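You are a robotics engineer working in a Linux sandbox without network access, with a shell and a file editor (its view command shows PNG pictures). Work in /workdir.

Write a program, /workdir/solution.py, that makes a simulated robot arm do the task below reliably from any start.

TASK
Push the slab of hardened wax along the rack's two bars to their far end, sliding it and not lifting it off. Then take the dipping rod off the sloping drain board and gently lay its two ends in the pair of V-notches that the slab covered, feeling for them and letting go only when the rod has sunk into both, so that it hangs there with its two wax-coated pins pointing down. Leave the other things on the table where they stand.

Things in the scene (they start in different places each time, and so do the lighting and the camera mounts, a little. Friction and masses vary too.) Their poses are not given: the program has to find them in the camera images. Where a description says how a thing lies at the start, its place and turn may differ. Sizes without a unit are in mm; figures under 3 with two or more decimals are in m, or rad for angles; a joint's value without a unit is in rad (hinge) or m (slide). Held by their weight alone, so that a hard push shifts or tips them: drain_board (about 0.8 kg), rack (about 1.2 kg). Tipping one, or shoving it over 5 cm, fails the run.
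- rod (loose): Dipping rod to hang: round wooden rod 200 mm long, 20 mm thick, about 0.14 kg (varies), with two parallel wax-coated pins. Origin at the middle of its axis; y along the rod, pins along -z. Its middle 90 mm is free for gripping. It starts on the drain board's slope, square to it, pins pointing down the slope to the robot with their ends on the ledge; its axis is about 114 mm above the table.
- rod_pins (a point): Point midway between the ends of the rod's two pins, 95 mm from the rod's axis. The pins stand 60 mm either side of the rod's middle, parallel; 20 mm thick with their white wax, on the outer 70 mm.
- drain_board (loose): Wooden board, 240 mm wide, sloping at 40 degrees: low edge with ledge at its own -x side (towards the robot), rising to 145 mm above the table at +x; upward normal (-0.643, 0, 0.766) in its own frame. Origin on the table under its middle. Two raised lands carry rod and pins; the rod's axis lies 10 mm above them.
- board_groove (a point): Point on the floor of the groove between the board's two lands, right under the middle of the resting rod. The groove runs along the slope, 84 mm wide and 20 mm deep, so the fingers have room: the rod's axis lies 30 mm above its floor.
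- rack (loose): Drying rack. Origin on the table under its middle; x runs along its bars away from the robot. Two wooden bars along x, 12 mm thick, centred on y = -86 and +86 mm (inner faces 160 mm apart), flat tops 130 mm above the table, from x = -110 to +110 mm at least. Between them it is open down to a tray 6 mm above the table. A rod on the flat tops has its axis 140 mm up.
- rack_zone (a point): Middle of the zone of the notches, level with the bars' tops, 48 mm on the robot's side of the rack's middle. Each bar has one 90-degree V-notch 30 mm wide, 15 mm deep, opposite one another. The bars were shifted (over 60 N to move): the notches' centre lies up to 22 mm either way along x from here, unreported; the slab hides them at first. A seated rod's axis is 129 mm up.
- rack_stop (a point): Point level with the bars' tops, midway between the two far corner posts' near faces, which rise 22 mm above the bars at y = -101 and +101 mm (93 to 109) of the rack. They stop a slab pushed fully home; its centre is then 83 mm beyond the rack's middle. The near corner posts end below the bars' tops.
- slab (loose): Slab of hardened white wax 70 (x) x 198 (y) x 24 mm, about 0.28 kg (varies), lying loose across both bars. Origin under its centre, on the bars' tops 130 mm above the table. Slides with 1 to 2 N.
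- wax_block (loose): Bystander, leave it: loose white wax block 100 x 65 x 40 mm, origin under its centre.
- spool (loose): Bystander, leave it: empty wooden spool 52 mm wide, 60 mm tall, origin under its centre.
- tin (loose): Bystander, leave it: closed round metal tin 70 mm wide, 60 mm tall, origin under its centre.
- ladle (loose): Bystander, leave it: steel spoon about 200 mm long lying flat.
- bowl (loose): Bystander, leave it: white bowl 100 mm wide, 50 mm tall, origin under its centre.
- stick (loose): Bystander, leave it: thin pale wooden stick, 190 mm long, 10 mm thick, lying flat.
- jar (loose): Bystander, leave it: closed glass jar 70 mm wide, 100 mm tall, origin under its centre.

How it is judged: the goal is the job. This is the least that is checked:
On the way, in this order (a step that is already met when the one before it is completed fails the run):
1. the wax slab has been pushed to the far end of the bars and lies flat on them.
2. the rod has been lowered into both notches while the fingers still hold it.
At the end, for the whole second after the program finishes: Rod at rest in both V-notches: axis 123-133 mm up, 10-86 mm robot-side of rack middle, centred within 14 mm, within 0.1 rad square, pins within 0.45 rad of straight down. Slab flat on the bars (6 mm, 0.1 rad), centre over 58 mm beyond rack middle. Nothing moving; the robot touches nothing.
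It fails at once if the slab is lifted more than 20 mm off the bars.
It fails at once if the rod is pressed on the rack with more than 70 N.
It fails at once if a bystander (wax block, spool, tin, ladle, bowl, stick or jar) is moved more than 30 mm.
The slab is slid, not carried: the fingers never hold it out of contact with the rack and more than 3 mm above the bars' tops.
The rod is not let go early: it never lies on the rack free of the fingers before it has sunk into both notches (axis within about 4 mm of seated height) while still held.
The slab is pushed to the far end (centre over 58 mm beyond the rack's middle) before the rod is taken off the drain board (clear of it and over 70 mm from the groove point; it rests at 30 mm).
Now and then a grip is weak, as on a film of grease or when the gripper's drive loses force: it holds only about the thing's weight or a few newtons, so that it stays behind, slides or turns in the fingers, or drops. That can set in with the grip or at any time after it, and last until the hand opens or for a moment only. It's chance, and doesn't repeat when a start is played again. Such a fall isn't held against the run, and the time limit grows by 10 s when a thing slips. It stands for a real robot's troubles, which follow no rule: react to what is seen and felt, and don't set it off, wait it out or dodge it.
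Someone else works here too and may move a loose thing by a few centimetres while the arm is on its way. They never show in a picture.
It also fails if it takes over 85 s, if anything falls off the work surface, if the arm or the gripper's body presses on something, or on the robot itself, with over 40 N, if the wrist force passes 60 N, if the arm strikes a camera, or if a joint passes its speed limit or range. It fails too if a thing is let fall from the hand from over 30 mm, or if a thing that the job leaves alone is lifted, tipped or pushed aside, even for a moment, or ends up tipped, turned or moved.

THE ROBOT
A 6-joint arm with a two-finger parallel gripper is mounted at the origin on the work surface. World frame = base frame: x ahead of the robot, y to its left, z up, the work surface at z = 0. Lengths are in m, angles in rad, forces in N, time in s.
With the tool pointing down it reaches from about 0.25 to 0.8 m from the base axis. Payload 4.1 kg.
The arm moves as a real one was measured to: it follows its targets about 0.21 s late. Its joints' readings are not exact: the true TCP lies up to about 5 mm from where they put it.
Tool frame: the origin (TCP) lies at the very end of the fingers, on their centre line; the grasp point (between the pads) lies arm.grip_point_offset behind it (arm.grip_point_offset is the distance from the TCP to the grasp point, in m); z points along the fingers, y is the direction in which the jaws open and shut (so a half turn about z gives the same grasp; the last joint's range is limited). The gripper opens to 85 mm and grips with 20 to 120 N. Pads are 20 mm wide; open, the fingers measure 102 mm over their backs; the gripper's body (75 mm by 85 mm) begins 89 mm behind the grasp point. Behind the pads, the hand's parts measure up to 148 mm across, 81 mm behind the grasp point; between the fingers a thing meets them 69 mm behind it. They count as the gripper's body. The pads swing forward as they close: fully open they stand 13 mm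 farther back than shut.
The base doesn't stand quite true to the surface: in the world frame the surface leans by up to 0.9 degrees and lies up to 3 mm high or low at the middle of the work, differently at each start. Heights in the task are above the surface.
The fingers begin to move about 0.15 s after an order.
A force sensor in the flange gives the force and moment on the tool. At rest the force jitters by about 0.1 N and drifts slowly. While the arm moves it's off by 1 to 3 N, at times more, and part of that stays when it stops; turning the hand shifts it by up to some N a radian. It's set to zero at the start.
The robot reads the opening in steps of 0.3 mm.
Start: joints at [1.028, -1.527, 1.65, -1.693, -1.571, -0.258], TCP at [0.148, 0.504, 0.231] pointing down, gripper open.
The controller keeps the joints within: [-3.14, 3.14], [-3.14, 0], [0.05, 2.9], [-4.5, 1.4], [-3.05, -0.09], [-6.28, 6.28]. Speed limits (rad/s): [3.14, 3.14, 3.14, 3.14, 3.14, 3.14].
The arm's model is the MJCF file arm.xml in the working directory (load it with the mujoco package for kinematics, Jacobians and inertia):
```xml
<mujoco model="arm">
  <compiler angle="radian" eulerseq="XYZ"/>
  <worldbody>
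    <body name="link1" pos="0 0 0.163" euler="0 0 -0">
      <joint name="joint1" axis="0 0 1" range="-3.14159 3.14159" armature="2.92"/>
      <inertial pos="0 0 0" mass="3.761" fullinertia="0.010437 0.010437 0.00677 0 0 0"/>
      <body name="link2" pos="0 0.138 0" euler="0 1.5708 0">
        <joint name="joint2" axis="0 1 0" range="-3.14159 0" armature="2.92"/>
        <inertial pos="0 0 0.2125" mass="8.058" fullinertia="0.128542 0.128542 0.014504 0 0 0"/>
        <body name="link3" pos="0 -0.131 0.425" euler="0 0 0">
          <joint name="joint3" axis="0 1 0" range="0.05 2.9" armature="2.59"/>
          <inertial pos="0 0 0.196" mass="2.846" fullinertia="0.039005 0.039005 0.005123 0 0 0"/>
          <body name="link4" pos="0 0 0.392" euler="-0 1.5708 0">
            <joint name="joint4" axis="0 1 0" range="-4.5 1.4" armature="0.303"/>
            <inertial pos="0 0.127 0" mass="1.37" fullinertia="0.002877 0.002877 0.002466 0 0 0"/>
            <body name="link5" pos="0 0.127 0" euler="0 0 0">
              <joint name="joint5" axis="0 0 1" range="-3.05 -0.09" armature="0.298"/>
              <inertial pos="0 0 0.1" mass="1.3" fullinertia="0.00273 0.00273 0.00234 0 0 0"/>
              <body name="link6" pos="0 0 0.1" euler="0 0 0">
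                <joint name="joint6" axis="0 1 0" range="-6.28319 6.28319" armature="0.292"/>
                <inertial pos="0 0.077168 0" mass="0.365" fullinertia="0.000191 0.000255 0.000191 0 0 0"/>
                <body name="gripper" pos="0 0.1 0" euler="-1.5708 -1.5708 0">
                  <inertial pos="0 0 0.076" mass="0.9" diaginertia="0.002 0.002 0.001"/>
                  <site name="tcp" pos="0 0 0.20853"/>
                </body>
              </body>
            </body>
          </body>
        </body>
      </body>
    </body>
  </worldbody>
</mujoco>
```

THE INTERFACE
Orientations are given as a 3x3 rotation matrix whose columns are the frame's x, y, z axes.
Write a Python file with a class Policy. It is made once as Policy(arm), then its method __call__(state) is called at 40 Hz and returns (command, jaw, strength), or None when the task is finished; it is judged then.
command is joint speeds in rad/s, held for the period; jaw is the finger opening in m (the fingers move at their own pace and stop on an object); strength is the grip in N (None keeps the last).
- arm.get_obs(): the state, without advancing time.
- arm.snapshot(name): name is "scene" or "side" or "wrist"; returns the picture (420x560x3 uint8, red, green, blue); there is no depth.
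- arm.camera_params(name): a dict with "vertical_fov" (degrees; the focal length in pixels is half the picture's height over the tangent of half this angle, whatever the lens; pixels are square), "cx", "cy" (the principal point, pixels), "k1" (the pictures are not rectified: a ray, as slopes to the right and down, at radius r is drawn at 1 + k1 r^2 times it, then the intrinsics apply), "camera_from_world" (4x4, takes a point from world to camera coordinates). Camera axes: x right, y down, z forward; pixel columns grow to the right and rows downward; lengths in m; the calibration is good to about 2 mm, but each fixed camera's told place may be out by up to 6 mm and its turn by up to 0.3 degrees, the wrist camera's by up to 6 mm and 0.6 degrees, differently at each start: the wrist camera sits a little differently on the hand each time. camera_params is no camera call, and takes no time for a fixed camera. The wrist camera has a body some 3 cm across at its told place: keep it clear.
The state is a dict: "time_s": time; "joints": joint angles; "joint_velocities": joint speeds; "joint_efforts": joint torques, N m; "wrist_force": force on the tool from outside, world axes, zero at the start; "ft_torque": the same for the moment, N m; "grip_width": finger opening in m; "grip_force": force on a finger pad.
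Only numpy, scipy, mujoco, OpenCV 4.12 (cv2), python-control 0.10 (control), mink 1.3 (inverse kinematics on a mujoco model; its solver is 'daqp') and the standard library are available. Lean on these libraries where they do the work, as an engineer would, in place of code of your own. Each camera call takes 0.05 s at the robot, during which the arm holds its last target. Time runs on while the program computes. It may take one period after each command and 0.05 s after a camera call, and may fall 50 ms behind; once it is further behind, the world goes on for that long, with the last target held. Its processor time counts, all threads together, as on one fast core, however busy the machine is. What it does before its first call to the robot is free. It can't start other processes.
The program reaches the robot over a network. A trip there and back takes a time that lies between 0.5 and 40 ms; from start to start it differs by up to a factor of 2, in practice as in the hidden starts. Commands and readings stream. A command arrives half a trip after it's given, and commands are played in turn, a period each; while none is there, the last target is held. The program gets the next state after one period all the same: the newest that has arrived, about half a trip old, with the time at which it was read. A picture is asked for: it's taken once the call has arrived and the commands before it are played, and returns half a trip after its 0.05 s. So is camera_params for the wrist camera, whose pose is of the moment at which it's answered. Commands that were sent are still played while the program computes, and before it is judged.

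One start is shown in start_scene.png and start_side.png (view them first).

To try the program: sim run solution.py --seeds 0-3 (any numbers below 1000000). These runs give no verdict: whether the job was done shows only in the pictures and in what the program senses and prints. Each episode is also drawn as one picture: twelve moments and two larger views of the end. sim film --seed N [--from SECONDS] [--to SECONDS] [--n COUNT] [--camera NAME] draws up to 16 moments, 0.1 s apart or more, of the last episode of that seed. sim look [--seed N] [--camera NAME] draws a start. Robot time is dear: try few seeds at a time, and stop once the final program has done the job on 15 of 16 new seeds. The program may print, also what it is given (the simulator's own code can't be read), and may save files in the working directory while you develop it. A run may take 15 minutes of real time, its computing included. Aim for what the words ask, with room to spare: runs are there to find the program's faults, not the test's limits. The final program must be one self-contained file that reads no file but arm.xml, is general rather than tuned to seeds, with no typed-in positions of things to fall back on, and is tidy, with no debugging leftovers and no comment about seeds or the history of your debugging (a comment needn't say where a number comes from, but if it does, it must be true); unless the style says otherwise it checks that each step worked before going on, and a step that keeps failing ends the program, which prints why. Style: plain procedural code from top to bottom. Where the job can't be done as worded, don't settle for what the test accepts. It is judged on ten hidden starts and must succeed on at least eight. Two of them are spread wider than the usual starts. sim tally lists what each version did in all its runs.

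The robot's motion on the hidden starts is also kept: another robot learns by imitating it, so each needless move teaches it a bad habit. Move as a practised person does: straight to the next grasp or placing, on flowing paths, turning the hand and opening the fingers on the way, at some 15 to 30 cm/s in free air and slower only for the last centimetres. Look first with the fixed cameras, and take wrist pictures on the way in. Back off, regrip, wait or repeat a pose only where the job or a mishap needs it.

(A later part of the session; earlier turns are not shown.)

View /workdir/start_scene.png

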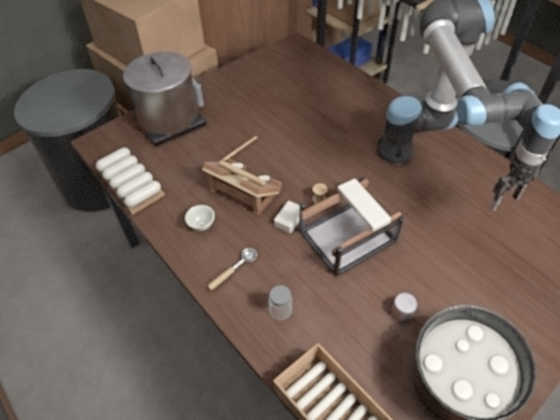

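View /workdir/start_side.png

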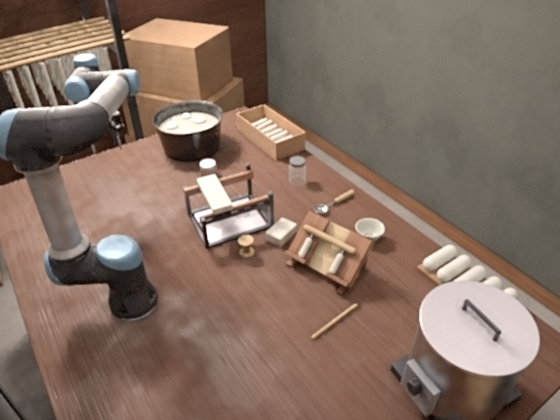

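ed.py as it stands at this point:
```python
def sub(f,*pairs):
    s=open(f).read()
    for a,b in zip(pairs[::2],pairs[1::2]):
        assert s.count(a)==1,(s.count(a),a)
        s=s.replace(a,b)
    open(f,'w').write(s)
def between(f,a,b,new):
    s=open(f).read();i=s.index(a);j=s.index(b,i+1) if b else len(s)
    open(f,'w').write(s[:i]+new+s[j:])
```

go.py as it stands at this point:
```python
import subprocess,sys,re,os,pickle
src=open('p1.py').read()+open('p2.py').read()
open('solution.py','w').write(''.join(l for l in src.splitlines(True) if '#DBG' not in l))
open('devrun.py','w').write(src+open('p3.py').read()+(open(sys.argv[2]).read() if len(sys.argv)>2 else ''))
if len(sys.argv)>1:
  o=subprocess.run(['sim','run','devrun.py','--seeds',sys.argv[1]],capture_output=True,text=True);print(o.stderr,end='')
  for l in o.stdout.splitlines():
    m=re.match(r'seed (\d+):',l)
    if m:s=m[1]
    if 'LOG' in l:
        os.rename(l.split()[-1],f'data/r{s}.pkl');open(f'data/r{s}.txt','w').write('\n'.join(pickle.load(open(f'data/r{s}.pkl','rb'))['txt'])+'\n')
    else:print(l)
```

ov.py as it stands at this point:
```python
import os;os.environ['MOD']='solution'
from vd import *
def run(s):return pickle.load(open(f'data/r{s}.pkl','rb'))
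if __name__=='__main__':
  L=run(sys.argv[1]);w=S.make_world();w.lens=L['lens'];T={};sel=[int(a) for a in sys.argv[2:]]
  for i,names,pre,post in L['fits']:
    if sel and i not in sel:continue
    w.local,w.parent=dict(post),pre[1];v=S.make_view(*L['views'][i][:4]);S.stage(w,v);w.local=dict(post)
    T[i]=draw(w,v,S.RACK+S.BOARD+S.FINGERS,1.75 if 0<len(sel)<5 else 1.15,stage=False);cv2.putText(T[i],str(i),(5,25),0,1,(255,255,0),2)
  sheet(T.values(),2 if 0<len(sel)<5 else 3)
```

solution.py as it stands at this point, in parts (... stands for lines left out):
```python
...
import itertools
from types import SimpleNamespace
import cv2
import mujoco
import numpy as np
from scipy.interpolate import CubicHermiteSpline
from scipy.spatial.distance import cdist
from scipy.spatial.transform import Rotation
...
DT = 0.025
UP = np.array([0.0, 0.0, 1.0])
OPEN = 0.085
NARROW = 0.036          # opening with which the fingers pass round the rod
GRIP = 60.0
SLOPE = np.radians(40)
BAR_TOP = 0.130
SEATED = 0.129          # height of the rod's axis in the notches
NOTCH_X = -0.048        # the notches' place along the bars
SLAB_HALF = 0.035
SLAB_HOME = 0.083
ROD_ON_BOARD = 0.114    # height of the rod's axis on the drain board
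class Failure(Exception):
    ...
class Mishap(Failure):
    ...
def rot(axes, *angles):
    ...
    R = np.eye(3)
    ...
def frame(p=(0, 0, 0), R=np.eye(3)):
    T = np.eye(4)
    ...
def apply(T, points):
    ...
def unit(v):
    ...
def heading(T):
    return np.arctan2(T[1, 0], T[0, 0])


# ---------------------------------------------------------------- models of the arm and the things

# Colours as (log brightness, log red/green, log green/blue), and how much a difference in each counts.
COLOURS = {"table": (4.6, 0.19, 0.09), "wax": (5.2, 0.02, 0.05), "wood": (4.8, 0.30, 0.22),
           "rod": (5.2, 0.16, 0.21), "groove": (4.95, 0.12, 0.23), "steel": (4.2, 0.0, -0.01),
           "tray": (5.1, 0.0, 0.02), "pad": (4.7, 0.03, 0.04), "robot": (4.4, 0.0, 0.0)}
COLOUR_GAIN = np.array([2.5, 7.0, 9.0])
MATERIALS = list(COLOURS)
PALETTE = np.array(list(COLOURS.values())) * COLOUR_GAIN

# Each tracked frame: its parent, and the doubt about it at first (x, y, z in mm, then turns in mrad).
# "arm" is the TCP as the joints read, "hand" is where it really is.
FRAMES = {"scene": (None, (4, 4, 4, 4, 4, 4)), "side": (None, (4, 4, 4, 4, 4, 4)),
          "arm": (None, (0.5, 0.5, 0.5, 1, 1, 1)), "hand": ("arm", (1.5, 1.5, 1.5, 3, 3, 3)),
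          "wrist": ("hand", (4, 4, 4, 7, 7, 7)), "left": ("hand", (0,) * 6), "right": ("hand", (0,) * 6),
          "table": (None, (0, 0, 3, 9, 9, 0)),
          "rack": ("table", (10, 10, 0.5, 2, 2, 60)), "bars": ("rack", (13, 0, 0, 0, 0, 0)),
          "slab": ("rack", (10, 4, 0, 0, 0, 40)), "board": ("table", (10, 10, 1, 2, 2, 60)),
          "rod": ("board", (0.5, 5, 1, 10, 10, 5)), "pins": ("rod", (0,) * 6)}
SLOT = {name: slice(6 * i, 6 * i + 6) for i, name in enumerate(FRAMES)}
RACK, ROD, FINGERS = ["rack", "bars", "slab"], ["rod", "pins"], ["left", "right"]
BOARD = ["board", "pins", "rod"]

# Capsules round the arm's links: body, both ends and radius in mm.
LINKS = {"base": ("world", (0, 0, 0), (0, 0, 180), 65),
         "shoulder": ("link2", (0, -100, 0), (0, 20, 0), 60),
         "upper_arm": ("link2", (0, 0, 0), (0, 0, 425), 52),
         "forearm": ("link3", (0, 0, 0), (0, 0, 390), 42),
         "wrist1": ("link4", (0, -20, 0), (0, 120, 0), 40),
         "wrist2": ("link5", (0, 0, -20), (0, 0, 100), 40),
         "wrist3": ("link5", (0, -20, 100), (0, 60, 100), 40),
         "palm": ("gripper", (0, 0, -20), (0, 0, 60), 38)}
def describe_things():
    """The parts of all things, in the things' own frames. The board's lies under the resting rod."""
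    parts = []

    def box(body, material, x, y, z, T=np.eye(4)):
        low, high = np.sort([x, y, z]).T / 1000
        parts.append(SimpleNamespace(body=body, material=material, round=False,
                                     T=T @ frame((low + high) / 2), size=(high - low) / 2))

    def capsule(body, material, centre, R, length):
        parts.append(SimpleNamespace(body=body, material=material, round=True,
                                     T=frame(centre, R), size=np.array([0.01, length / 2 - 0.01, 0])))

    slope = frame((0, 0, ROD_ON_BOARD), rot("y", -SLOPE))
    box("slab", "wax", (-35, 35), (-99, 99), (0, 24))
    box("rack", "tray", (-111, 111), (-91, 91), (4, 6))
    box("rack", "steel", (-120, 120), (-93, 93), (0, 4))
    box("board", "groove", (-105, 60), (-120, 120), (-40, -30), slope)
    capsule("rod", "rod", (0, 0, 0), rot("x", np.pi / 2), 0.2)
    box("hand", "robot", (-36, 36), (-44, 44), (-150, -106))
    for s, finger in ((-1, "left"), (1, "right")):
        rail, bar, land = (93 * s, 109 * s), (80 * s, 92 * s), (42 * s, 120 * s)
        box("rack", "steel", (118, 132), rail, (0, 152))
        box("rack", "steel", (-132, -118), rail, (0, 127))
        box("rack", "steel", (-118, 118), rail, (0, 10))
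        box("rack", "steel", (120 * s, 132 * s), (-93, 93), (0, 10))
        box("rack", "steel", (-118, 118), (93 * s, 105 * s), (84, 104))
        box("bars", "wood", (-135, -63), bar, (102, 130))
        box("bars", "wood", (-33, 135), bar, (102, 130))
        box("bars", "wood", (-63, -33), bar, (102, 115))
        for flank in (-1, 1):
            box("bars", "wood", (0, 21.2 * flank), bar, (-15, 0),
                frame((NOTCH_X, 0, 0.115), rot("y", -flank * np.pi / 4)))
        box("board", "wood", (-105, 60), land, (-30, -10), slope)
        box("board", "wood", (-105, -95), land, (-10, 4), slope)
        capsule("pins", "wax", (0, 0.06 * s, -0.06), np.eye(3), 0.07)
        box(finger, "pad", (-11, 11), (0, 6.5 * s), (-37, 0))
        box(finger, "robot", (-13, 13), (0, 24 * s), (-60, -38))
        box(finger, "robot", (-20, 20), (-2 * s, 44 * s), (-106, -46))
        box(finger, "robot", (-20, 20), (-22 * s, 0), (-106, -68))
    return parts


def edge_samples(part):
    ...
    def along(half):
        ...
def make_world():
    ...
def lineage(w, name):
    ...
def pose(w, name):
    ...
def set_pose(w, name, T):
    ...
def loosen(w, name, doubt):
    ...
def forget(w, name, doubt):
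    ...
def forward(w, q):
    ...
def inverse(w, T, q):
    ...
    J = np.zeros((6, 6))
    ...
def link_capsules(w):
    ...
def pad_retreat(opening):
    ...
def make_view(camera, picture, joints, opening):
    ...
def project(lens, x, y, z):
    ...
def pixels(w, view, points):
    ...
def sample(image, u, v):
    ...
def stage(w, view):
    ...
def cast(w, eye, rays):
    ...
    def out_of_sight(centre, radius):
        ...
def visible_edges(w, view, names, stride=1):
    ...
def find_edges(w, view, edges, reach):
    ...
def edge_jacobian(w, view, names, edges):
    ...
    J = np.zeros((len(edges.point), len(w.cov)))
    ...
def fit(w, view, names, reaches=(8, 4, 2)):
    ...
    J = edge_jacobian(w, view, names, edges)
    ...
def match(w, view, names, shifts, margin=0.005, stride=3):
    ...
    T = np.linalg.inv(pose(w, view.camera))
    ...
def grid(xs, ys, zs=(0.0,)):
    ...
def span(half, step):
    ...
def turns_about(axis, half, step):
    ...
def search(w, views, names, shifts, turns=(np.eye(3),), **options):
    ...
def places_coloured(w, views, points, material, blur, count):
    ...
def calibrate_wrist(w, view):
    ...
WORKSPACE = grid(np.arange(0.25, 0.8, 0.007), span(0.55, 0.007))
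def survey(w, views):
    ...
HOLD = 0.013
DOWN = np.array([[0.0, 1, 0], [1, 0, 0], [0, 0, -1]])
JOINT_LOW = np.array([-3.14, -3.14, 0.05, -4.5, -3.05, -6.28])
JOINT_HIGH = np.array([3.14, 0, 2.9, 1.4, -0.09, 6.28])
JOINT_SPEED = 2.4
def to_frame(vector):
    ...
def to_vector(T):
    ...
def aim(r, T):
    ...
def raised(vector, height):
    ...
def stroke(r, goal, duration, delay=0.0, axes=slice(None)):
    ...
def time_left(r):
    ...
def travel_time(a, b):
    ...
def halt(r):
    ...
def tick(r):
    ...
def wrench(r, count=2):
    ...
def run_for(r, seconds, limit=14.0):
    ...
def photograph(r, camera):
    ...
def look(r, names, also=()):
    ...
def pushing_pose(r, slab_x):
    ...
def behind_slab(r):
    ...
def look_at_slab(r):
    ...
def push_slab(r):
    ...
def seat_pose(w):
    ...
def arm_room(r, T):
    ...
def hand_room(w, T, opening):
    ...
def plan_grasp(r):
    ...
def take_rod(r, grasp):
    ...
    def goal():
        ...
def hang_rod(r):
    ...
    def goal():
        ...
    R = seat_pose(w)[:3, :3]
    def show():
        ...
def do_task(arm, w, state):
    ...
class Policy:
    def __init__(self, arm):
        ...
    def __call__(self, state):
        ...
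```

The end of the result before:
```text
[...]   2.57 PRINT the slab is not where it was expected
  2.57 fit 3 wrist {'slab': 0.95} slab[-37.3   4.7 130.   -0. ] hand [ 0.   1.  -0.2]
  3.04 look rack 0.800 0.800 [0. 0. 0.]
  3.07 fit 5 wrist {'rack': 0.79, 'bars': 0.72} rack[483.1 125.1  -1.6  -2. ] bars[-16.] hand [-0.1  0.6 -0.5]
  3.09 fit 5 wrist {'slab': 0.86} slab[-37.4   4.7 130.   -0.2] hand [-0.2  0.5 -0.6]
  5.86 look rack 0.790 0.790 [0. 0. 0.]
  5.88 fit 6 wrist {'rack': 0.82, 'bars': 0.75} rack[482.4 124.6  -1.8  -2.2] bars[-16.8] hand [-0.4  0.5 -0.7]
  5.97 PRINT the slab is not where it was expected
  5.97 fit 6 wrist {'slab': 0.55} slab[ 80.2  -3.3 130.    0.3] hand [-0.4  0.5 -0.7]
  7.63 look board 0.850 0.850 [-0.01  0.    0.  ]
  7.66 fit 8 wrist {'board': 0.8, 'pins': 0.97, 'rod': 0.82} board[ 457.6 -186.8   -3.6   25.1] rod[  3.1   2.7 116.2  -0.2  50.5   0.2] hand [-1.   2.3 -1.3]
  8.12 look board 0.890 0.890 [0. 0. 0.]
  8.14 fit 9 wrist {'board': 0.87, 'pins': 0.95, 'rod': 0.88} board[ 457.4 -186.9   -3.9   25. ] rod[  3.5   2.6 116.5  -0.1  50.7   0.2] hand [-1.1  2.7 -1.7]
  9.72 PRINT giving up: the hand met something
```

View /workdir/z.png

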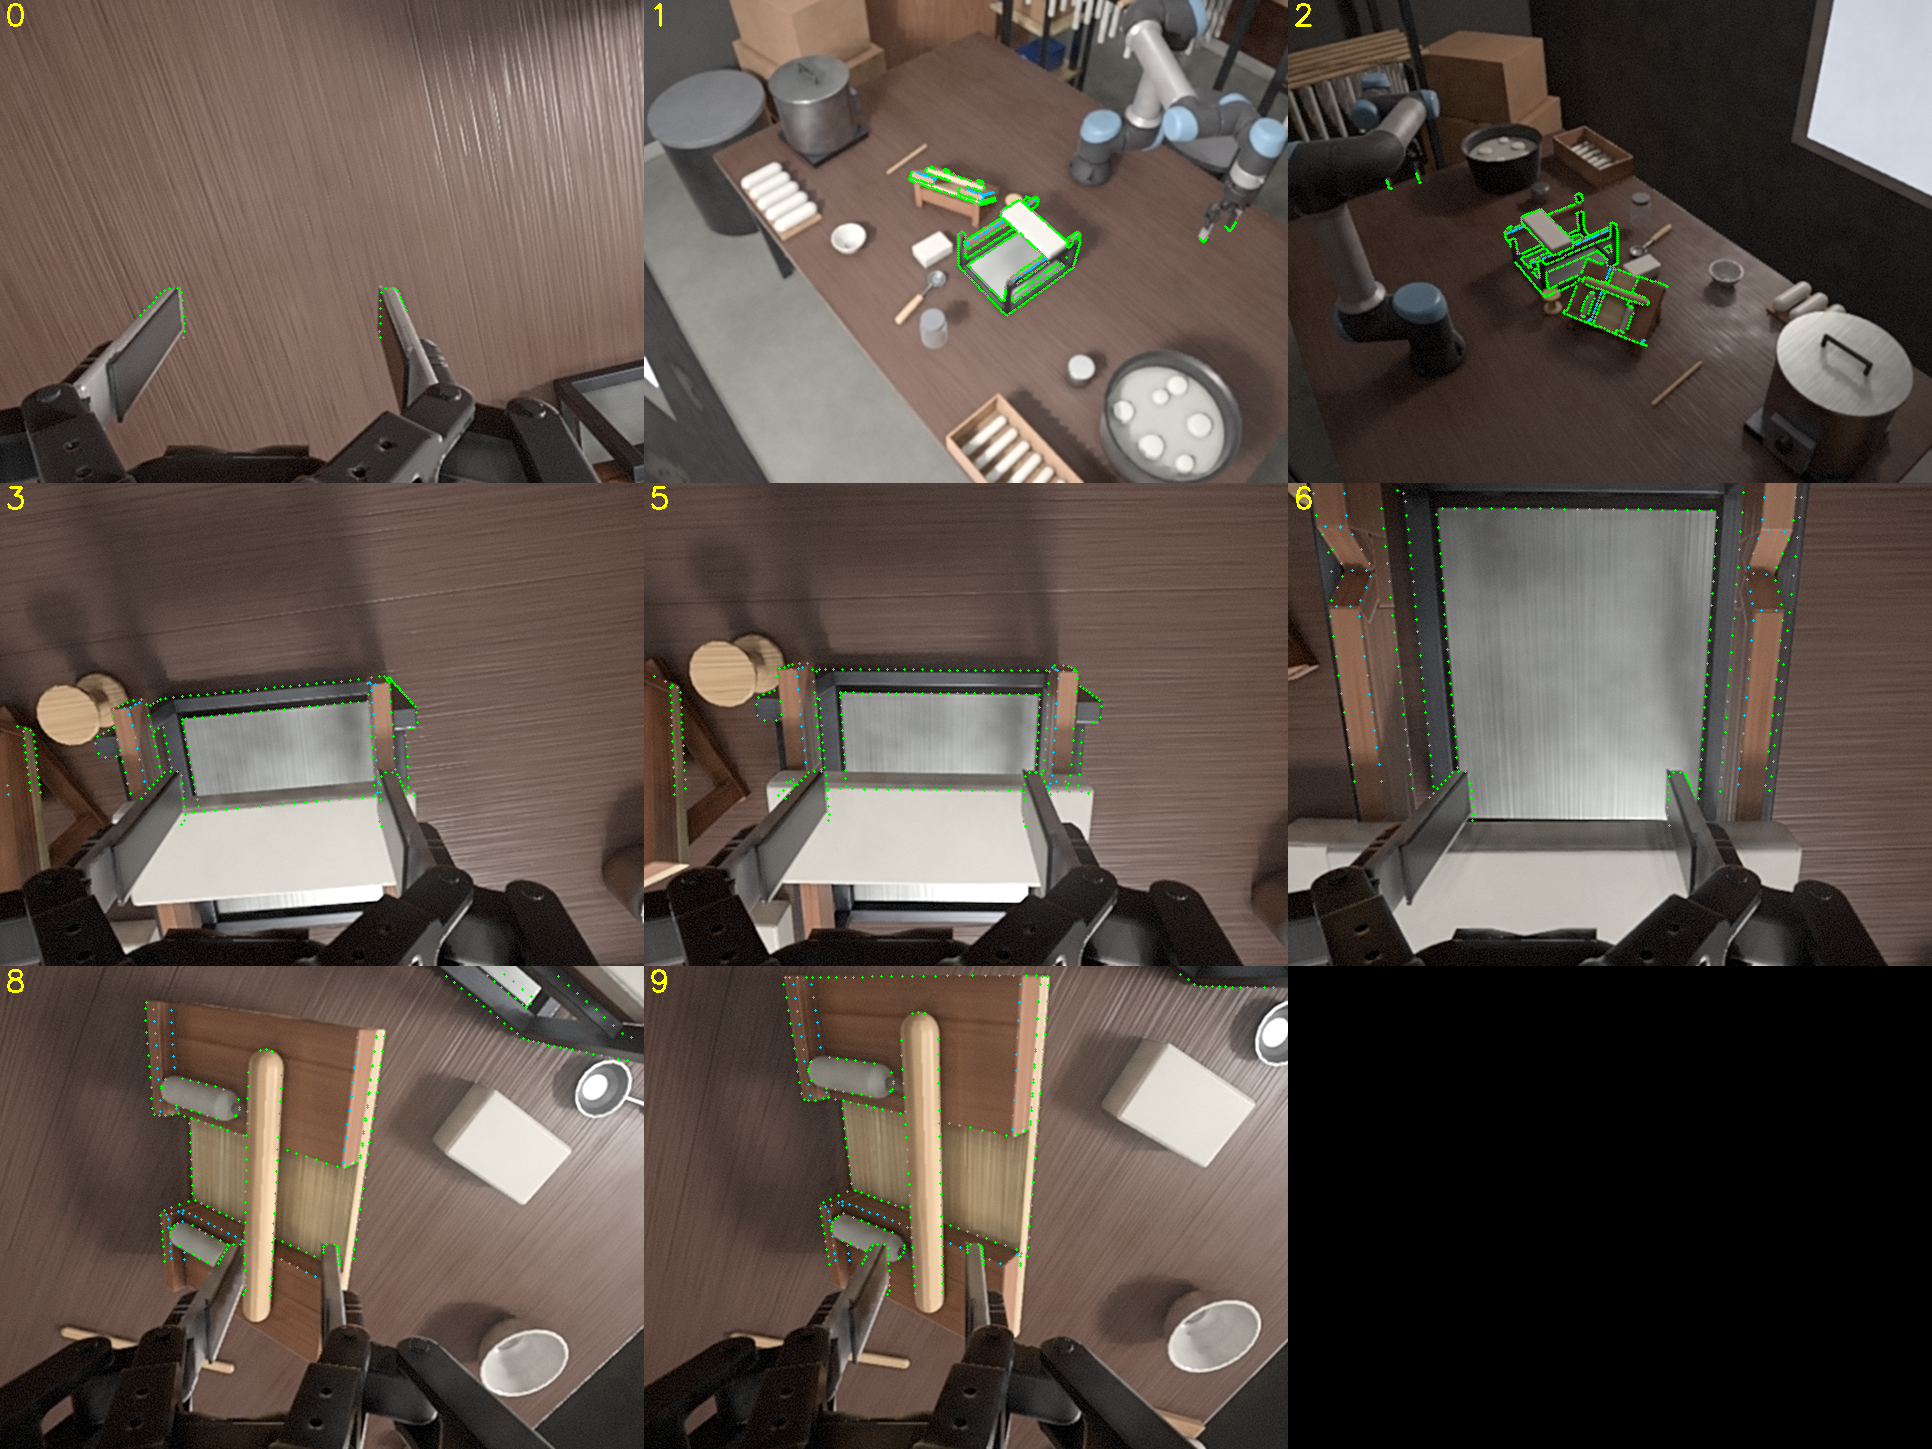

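```bash
cd /workdir; cat > e5.py <<'E'
from ed import *
f='p1.py'
between(f,'        box(finger, "pad"','    return parts','''        box(finger, "pad", (-11, 11), (0, 6.5 * s), (-64, 0))
        box(finger, "robot", (-13, 13), (-1 * s, 19 * s), (-82, -64))
        box(finger, "robot", (-14, 14), (-3 * s, 33 * s), (-130, -80))
        box(finger, "robot", (-20, 20), (-10 * s, 14 * s), (-130, -96))
''')
sub(f,'(-36, 36), (-44, 44), (-150, -106))','(-37, 37), (-43, 43), (-175, -140))\n    box("hand", "robot", (-20, 20), (-43, 43), (-140, -114))','(0, 0, -20), (0, 0, 60), 38','(0, 0, -20), (0, 0, 40), 38')
E
python e5.py; python go.py; cat > a4.py <<'E'
from ov import *
L=run(1);w=S.make_world();w.lens=L['lens'];T=[]
for s,t,j in L['st']:
  if 8.5<s['time_s'] or (3.4<s['time_s']<5.8 and round(s['time_s']*40)%5==0):print(s['time_s'],t[:3]*1e3,s['wrist_force'].round(1),s['ft_torque'].round(2),s['grip_width'],s['grip_force'])
for i,names,pre,post in L['fits']:
  if i in(0,6,9) and names!=['slab']:
    w.local,w.parent=dict(post),pre[1];v=S.make_view(*L['views'][i][:4]);S.stage(w,v);w.local=dict(post)
    C=S.pose(w,'wrist');l=w.lens['wrist'];u,vv=np.meshgrid((np.arange(980)+.5)/1.75-.5,(np.arange(735)+.5)/1.75-.5)
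    rays=S.unit(np.stack([(u-l.cx)/l.focal,(vv-l.cy)/l.focal,u*0+1],-1).reshape(-1,3))@C[:3,:3].T
    m=S.cast(w,C[:3,3],rays)[1].reshape(735,980);im=cv2.resize(v.picture,None,fx=1.75,fy=1.75,interpolation=cv2.INTER_CUBIC)
    if i==6:T.append(im.copy())
    im[(m!=np.roll(m,1,0))|(m!=np.roll(m,1,1))]=0,255,0;T.append(im)
sheet(T,2)
E
python a4.py
```

View /workdir/z.png

```text
3.4917 [384.601  133.0964 134.033 ] [ 0.4  5.6 -0.9] [ 0.03 -0.02 -0.1 ] 0.085089 0.0
3.6167 [385.2807 133.0736 131.3347] [ 0.5  5.7 -0.8] [ 0.03 -0.01 -0.1 ] 0.085089 0.0
3.7417 [388.3606 132.9677 131.2327] [ 0.4  6.1 -0.3] [ 0.05 -0.01 -0.1 ] 0.085089 0.0
3.8667 [394.8735 132.7438 131.1795] [-0.3  6.1 -0.3] [ 0.04  0.01 -0.1 ] 0.085089 0.0
3.9917 [405.0713 132.3932 131.0962] [-1.7  5.8  0.9] [-0.05  0.28 -0.14] 0.085089 0.4381553776329383
4.1167 [418.58   131.9288 130.9859] [-0.8  5.8  0.6] [ 0.02  0.25 -0.09] 0.085089 0.3977842660515307
4.2417 [434.5567 131.3794 130.8554] [-1.1  5.9  0.6] [ 0.04  0.28 -0.1 ] 0.085089 0.4368516534123046
4.3667 [451.8456 130.785  130.7142] [-0.5  5.6  0.2] [ 0.04  0.16 -0.09] 0.085089 0.26575257474860337
4.4917 [469.1345 130.1906 130.5731] [-0.6  6.4 -0.3] [ 0.04  0.15 -0.09] 0.085089 0.25935632065966274
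4.6167 [485.1112 129.6413 130.4426] [-0.4  5.8 -0.3] [ 0.05  0.14 -0.1 ] 0.085089 0.2522707334651386
4.7417 [498.6199 129.1768 130.3323] [ 0.2  5.9 -0.5] [ 0.05  0.12 -0.09] 0.085089 0.2446374374721927
4.8667 [508.8177 128.8262 130.249 ] [-0.   5.9 -0.5] [ 0.04  0.11 -0.09] 0.085089 0.22841065108423209
4.9917 [515.3306 128.6023 130.1958] [-0.6  5.5 -0.1] [ 0.03  0.1  -0.1 ] 0.085089 0.23487341580676002
5.1167 [518.4105 128.4964 130.1707] [-0.2  6.  -0. ] [ 0.04  0.1  -0.1 ] 0.085089 0.25492050218190343
5.2417 [519.0913 128.473  130.1651] [-0.5  6.4 -0.4] [ 0.05  0.13 -0.1 ] 0.085089 0.2778818429897001
5.3667 [519.0948 128.4729 130.1651] [-0.7  5.9  0.9] [ 0.04  0.19 -0.09] 0.085089 0.3887485598352214
5.4917 [517.3925 128.5314 130.1996] [-0.7  5.8  0.6] [ 0.03  0.21 -0.09] 0.085089 0.39603458149940707
5.6167 [510.872  128.7556 133.7816] [0.  5.9 0. ] [ 0.04 -0.05 -0.09] 0.085089 0.0
5.7417 [504.3515 128.9798 147.3362] [ 0.3  6.1 -0.4] [ 0.03 -0.05 -0.09] 0.085089 0.0
8.5167 [ 457.4445 -183.3714  126.3715] [0.4 2.9 0.9] [ 0.3   0.26 -0.03] 0.035934 0.0
8.5417 [ 457.4445 -183.3714  124.0105] [0.8 3.1 0.3] [ 0.31  0.25 -0.02] 0.035934 0.0
8.5667 [ 457.4445 -183.3714  121.841 ] [0.9 2.8 0.4] [ 0.3   0.25 -0.02] 0.035934 0.0
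8.5917 [ 457.4445 -183.3714  119.8687] [0.8 3.2 0.5] [ 0.31  0.25 -0.02] 0.035934 0.0
8.6167 [ 457.4445 -183.3714  118.0971] [1.  3.3 0.1] [ 0.31  0.25 -0.02] 0.035934 0.0
8.6417 [ 457.4445 -183.3714  116.5278] [0.6 2.7 0.6] [ 0.31  0.26 -0.02] 0.035934 0.0
8.6667 [ 457.4445 -183.3714  115.16  ] [0.5 2.9 0.4] [ 0.31  0.25 -0.02] 0.035934 0.0
8.6917 [ 457.4445 -183.3714  113.9905] [0.8 2.7 0.1] [ 0.3   0.25 -0.01] 0.035934 0.0
8.7167 [ 457.4445 -183.3714  113.0133] [0.8 2.8 0.2] [ 0.31  0.25 -0.01] 0.035934 0.0
8.7417 [ 457.4445 -183.3714  112.22  ] [1.2 2.5 0.2] [ 0.31  0.27 -0.02] 0.035934 0.0
8.7667 [ 457.4445 -183.3714  111.5991] [1.4 2.8 0.5] [ 0.32  0.25 -0.02] 0.035934 0.0
8.7917 [ 457.4445 -183.3714  111.1361] [1.2 2.9 0.4] [ 0.32  0.26 -0.03] 0.035934 0.0
8.8167 [ 457.4445 -183.3714  110.8134] [0.9 2.2 0.7] [ 0.31  0.26 -0.02] 0.035934 0.0
8.8417 [ 457.4445 -183.3714  110.6101] [1.1 2.3 0.8] [ 0.31  0.25 -0.02] 0.035934 0.0
8.8667 [ 457.4445 -183.3714  110.5018] [0.6 2.5 0.7] [ 0.31  0.26 -0.02] 0.035934 0.0
8.8917 [ 457.4445 -183.3714  110.4604] [0.8 2.4 0.4] [ 0.31  0.26 -0.01] 0.035934 0.0
8.9167 [ 457.4445 -183.3714  110.4543] [0.3 2.9 0.3] [ 0.32  0.26 -0.02] 0.035934 0.0
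8.9417 [ 457.4445 -183.3714  110.4543] [0.6 2.7 0.2] [ 0.31  0.27 -0.02] 0.035934 0.0
8.9667 [ 457.4445 -183.3714  110.4543] [0.8 2.6 0.4] [ 0.3   0.25 -0.02] 0.035934 0.0
8.9917 [ 457.4445 -183.3714  110.4543] [1.  2.8 0.4] [ 0.3   0.24 -0.02] 0.035934 0.0
9.0167 [ 457.4445 -183.3714  110.4543] [1.  2.5 0.2] [ 0.3   0.25 -0.02] 0.035934 0.0
9.0417 [ 457.4445 -183.3714  110.4543] [1.1 2.6 0.3] [ 0.3   0.25 -0.03] 0.035934 0.0
9.0667 [ 457.4445 -183.3714  110.4543] [1.  2.8 0.6] [ 0.31  0.25 -0.02] 0.035934 0.0
9.0917 [ 457.4445 -183.3714  110.4543] [1.1 2.6 0.5] [ 0.3   0.25 -0.03] 0.035934 0.0
9.1167 [ 457.4445 -183.3714  110.4543] [1.  2.4 0.8] [ 0.3   0.26 -0.02] 0.034578 0.0
9.1417 [ 457.4445 -183.3714  110.4543] [1.2 2.7 0.9] [ 0.3   0.26 -0.02] 0.031188 0.0
9.1667 [ 457.4445 -183.3714  110.4543] [0.9 2.3 0.8] [ 0.3   0.25 -0.03] 0.027459 0.0
9.1917 [ 457.4445 -183.3714  110.4543] [1.1 2.5 1. ] [ 0.3   0.24 -0.04] 0.02373 0.0
9.2167 [ 457.4445 -183.3714  110.4543] [9.5 7.5 5.1] [ 1.44 -2.2   0.51] 0.020001 4.259442687034607
9.2417 [ 457.4445 -183.3714  110.4712] [-3.3  6.6 14.6] [ 0.84  1.03 -0.19] 0.01695 41.98294250294566
9.2667 [ 457.4445 -183.3714  110.5852] [-1.9  6.6 11.4] [ 0.9   0.66 -0.14] 0.015594 60.06980247795582
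9.2917 [ 457.4445 -183.3714  110.8806] [-2.1  6.6 11.2] [ 0.82  0.61 -0.13] 0.015594 59.97098095715046
9.3167 [ 457.4445 -183.3714  111.4291] [-2.3  6.6 11.5] [ 0.86  0.68 -0.13] 0.015594 60.033063143491745
9.3417 [ 457.4445 -183.3714  112.2896] [-2.4  6.4 11.7] [ 0.87  0.71 -0.14] 0.015594 60.0739923119545
9.3667 [ 457.4445 -183.3714  113.5095] [-1.9  6.3 11.5] [ 0.84  0.67 -0.13] 0.015594 60.07253274321556
9.3917 [ 457.4445 -183.3714  115.125 ] [-1.3  5.7  9.7] [ 0.72  0.5  -0.12] 0.015594 59.95780169963837
9.4167 [ 457.4445 -183.3714  117.162 ] [0.4 4.4 6.4] [ 0.5   0.13 -0.1 ] 0.015594 59.676486030220985
9.4417 [ 457.4445 -183.3714  119.6364] [2.3 3.5 2.5] [ 0.47 -0.3  -0.01] 0.015594 59.178731963038445
9.4667 [ 457.4445 -183.3714  122.5553] [ 3.4  3.5 -0.1] [ 0.55 -0.46  0.03] 0.015594 58.89104828238487
9.4917 [ 457.4445 -183.3714  125.9169] [ 1.8  3.3 -1.3] [ 0.5   0.05 -0.01] 0.015594 58.85855868458748
9.5167 [ 457.4445 -183.3714  129.7119] [ 0.8  2.9 -1.5] [ 0.4   0.32 -0.02] 0.015594 58.85173760354519
9.5417 [ 457.4445 -183.3714  133.9238] [ 0.9  3.1 -1.7] [ 0.4   0.33 -0.03] 0.015594 58.85833337903023
9.5667 [ 457.4445 -183.3714  138.5294] [ 1.1  2.8 -1.6] [ 0.41  0.32 -0.02] 0.015594 58.86114187538624
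9.5917 [ 457.4445 -183.3714  143.4998] [ 0.9  3.1 -1.6] [ 0.41  0.32 -0.03] 0.015594 58.86165976524353
9.6167 [ 457.4445 -183.3714  148.8008] [ 0.7  2.9 -1.7] [ 0.41  0.32 -0.02] 0.015594 58.86179968714714
9.6417 [ 457.4435 -183.3635  154.3936] [ 0.9  2.5 -2.2] [ 0.41  0.31 -0.03] 0.015594 58.86246934533119
9.6667 [ 457.437  -183.3099  160.2356] [ 1.4  2.6 -2.2] [ 0.41  0.31 -0.02] 0.015594 58.863033056259155
9.6917 [ 457.4196 -183.1683  166.2808] [ 1.6  3.  -1.8] [ 0.41  0.31 -0.04] 0.015594 58.863275796175
9.7167 [ 457.4196 -183.1683  166.2808] [ 1.   2.7 -1.8] [ 0.41  0.31 -0.02] 0.015594 58.86348523199558
```

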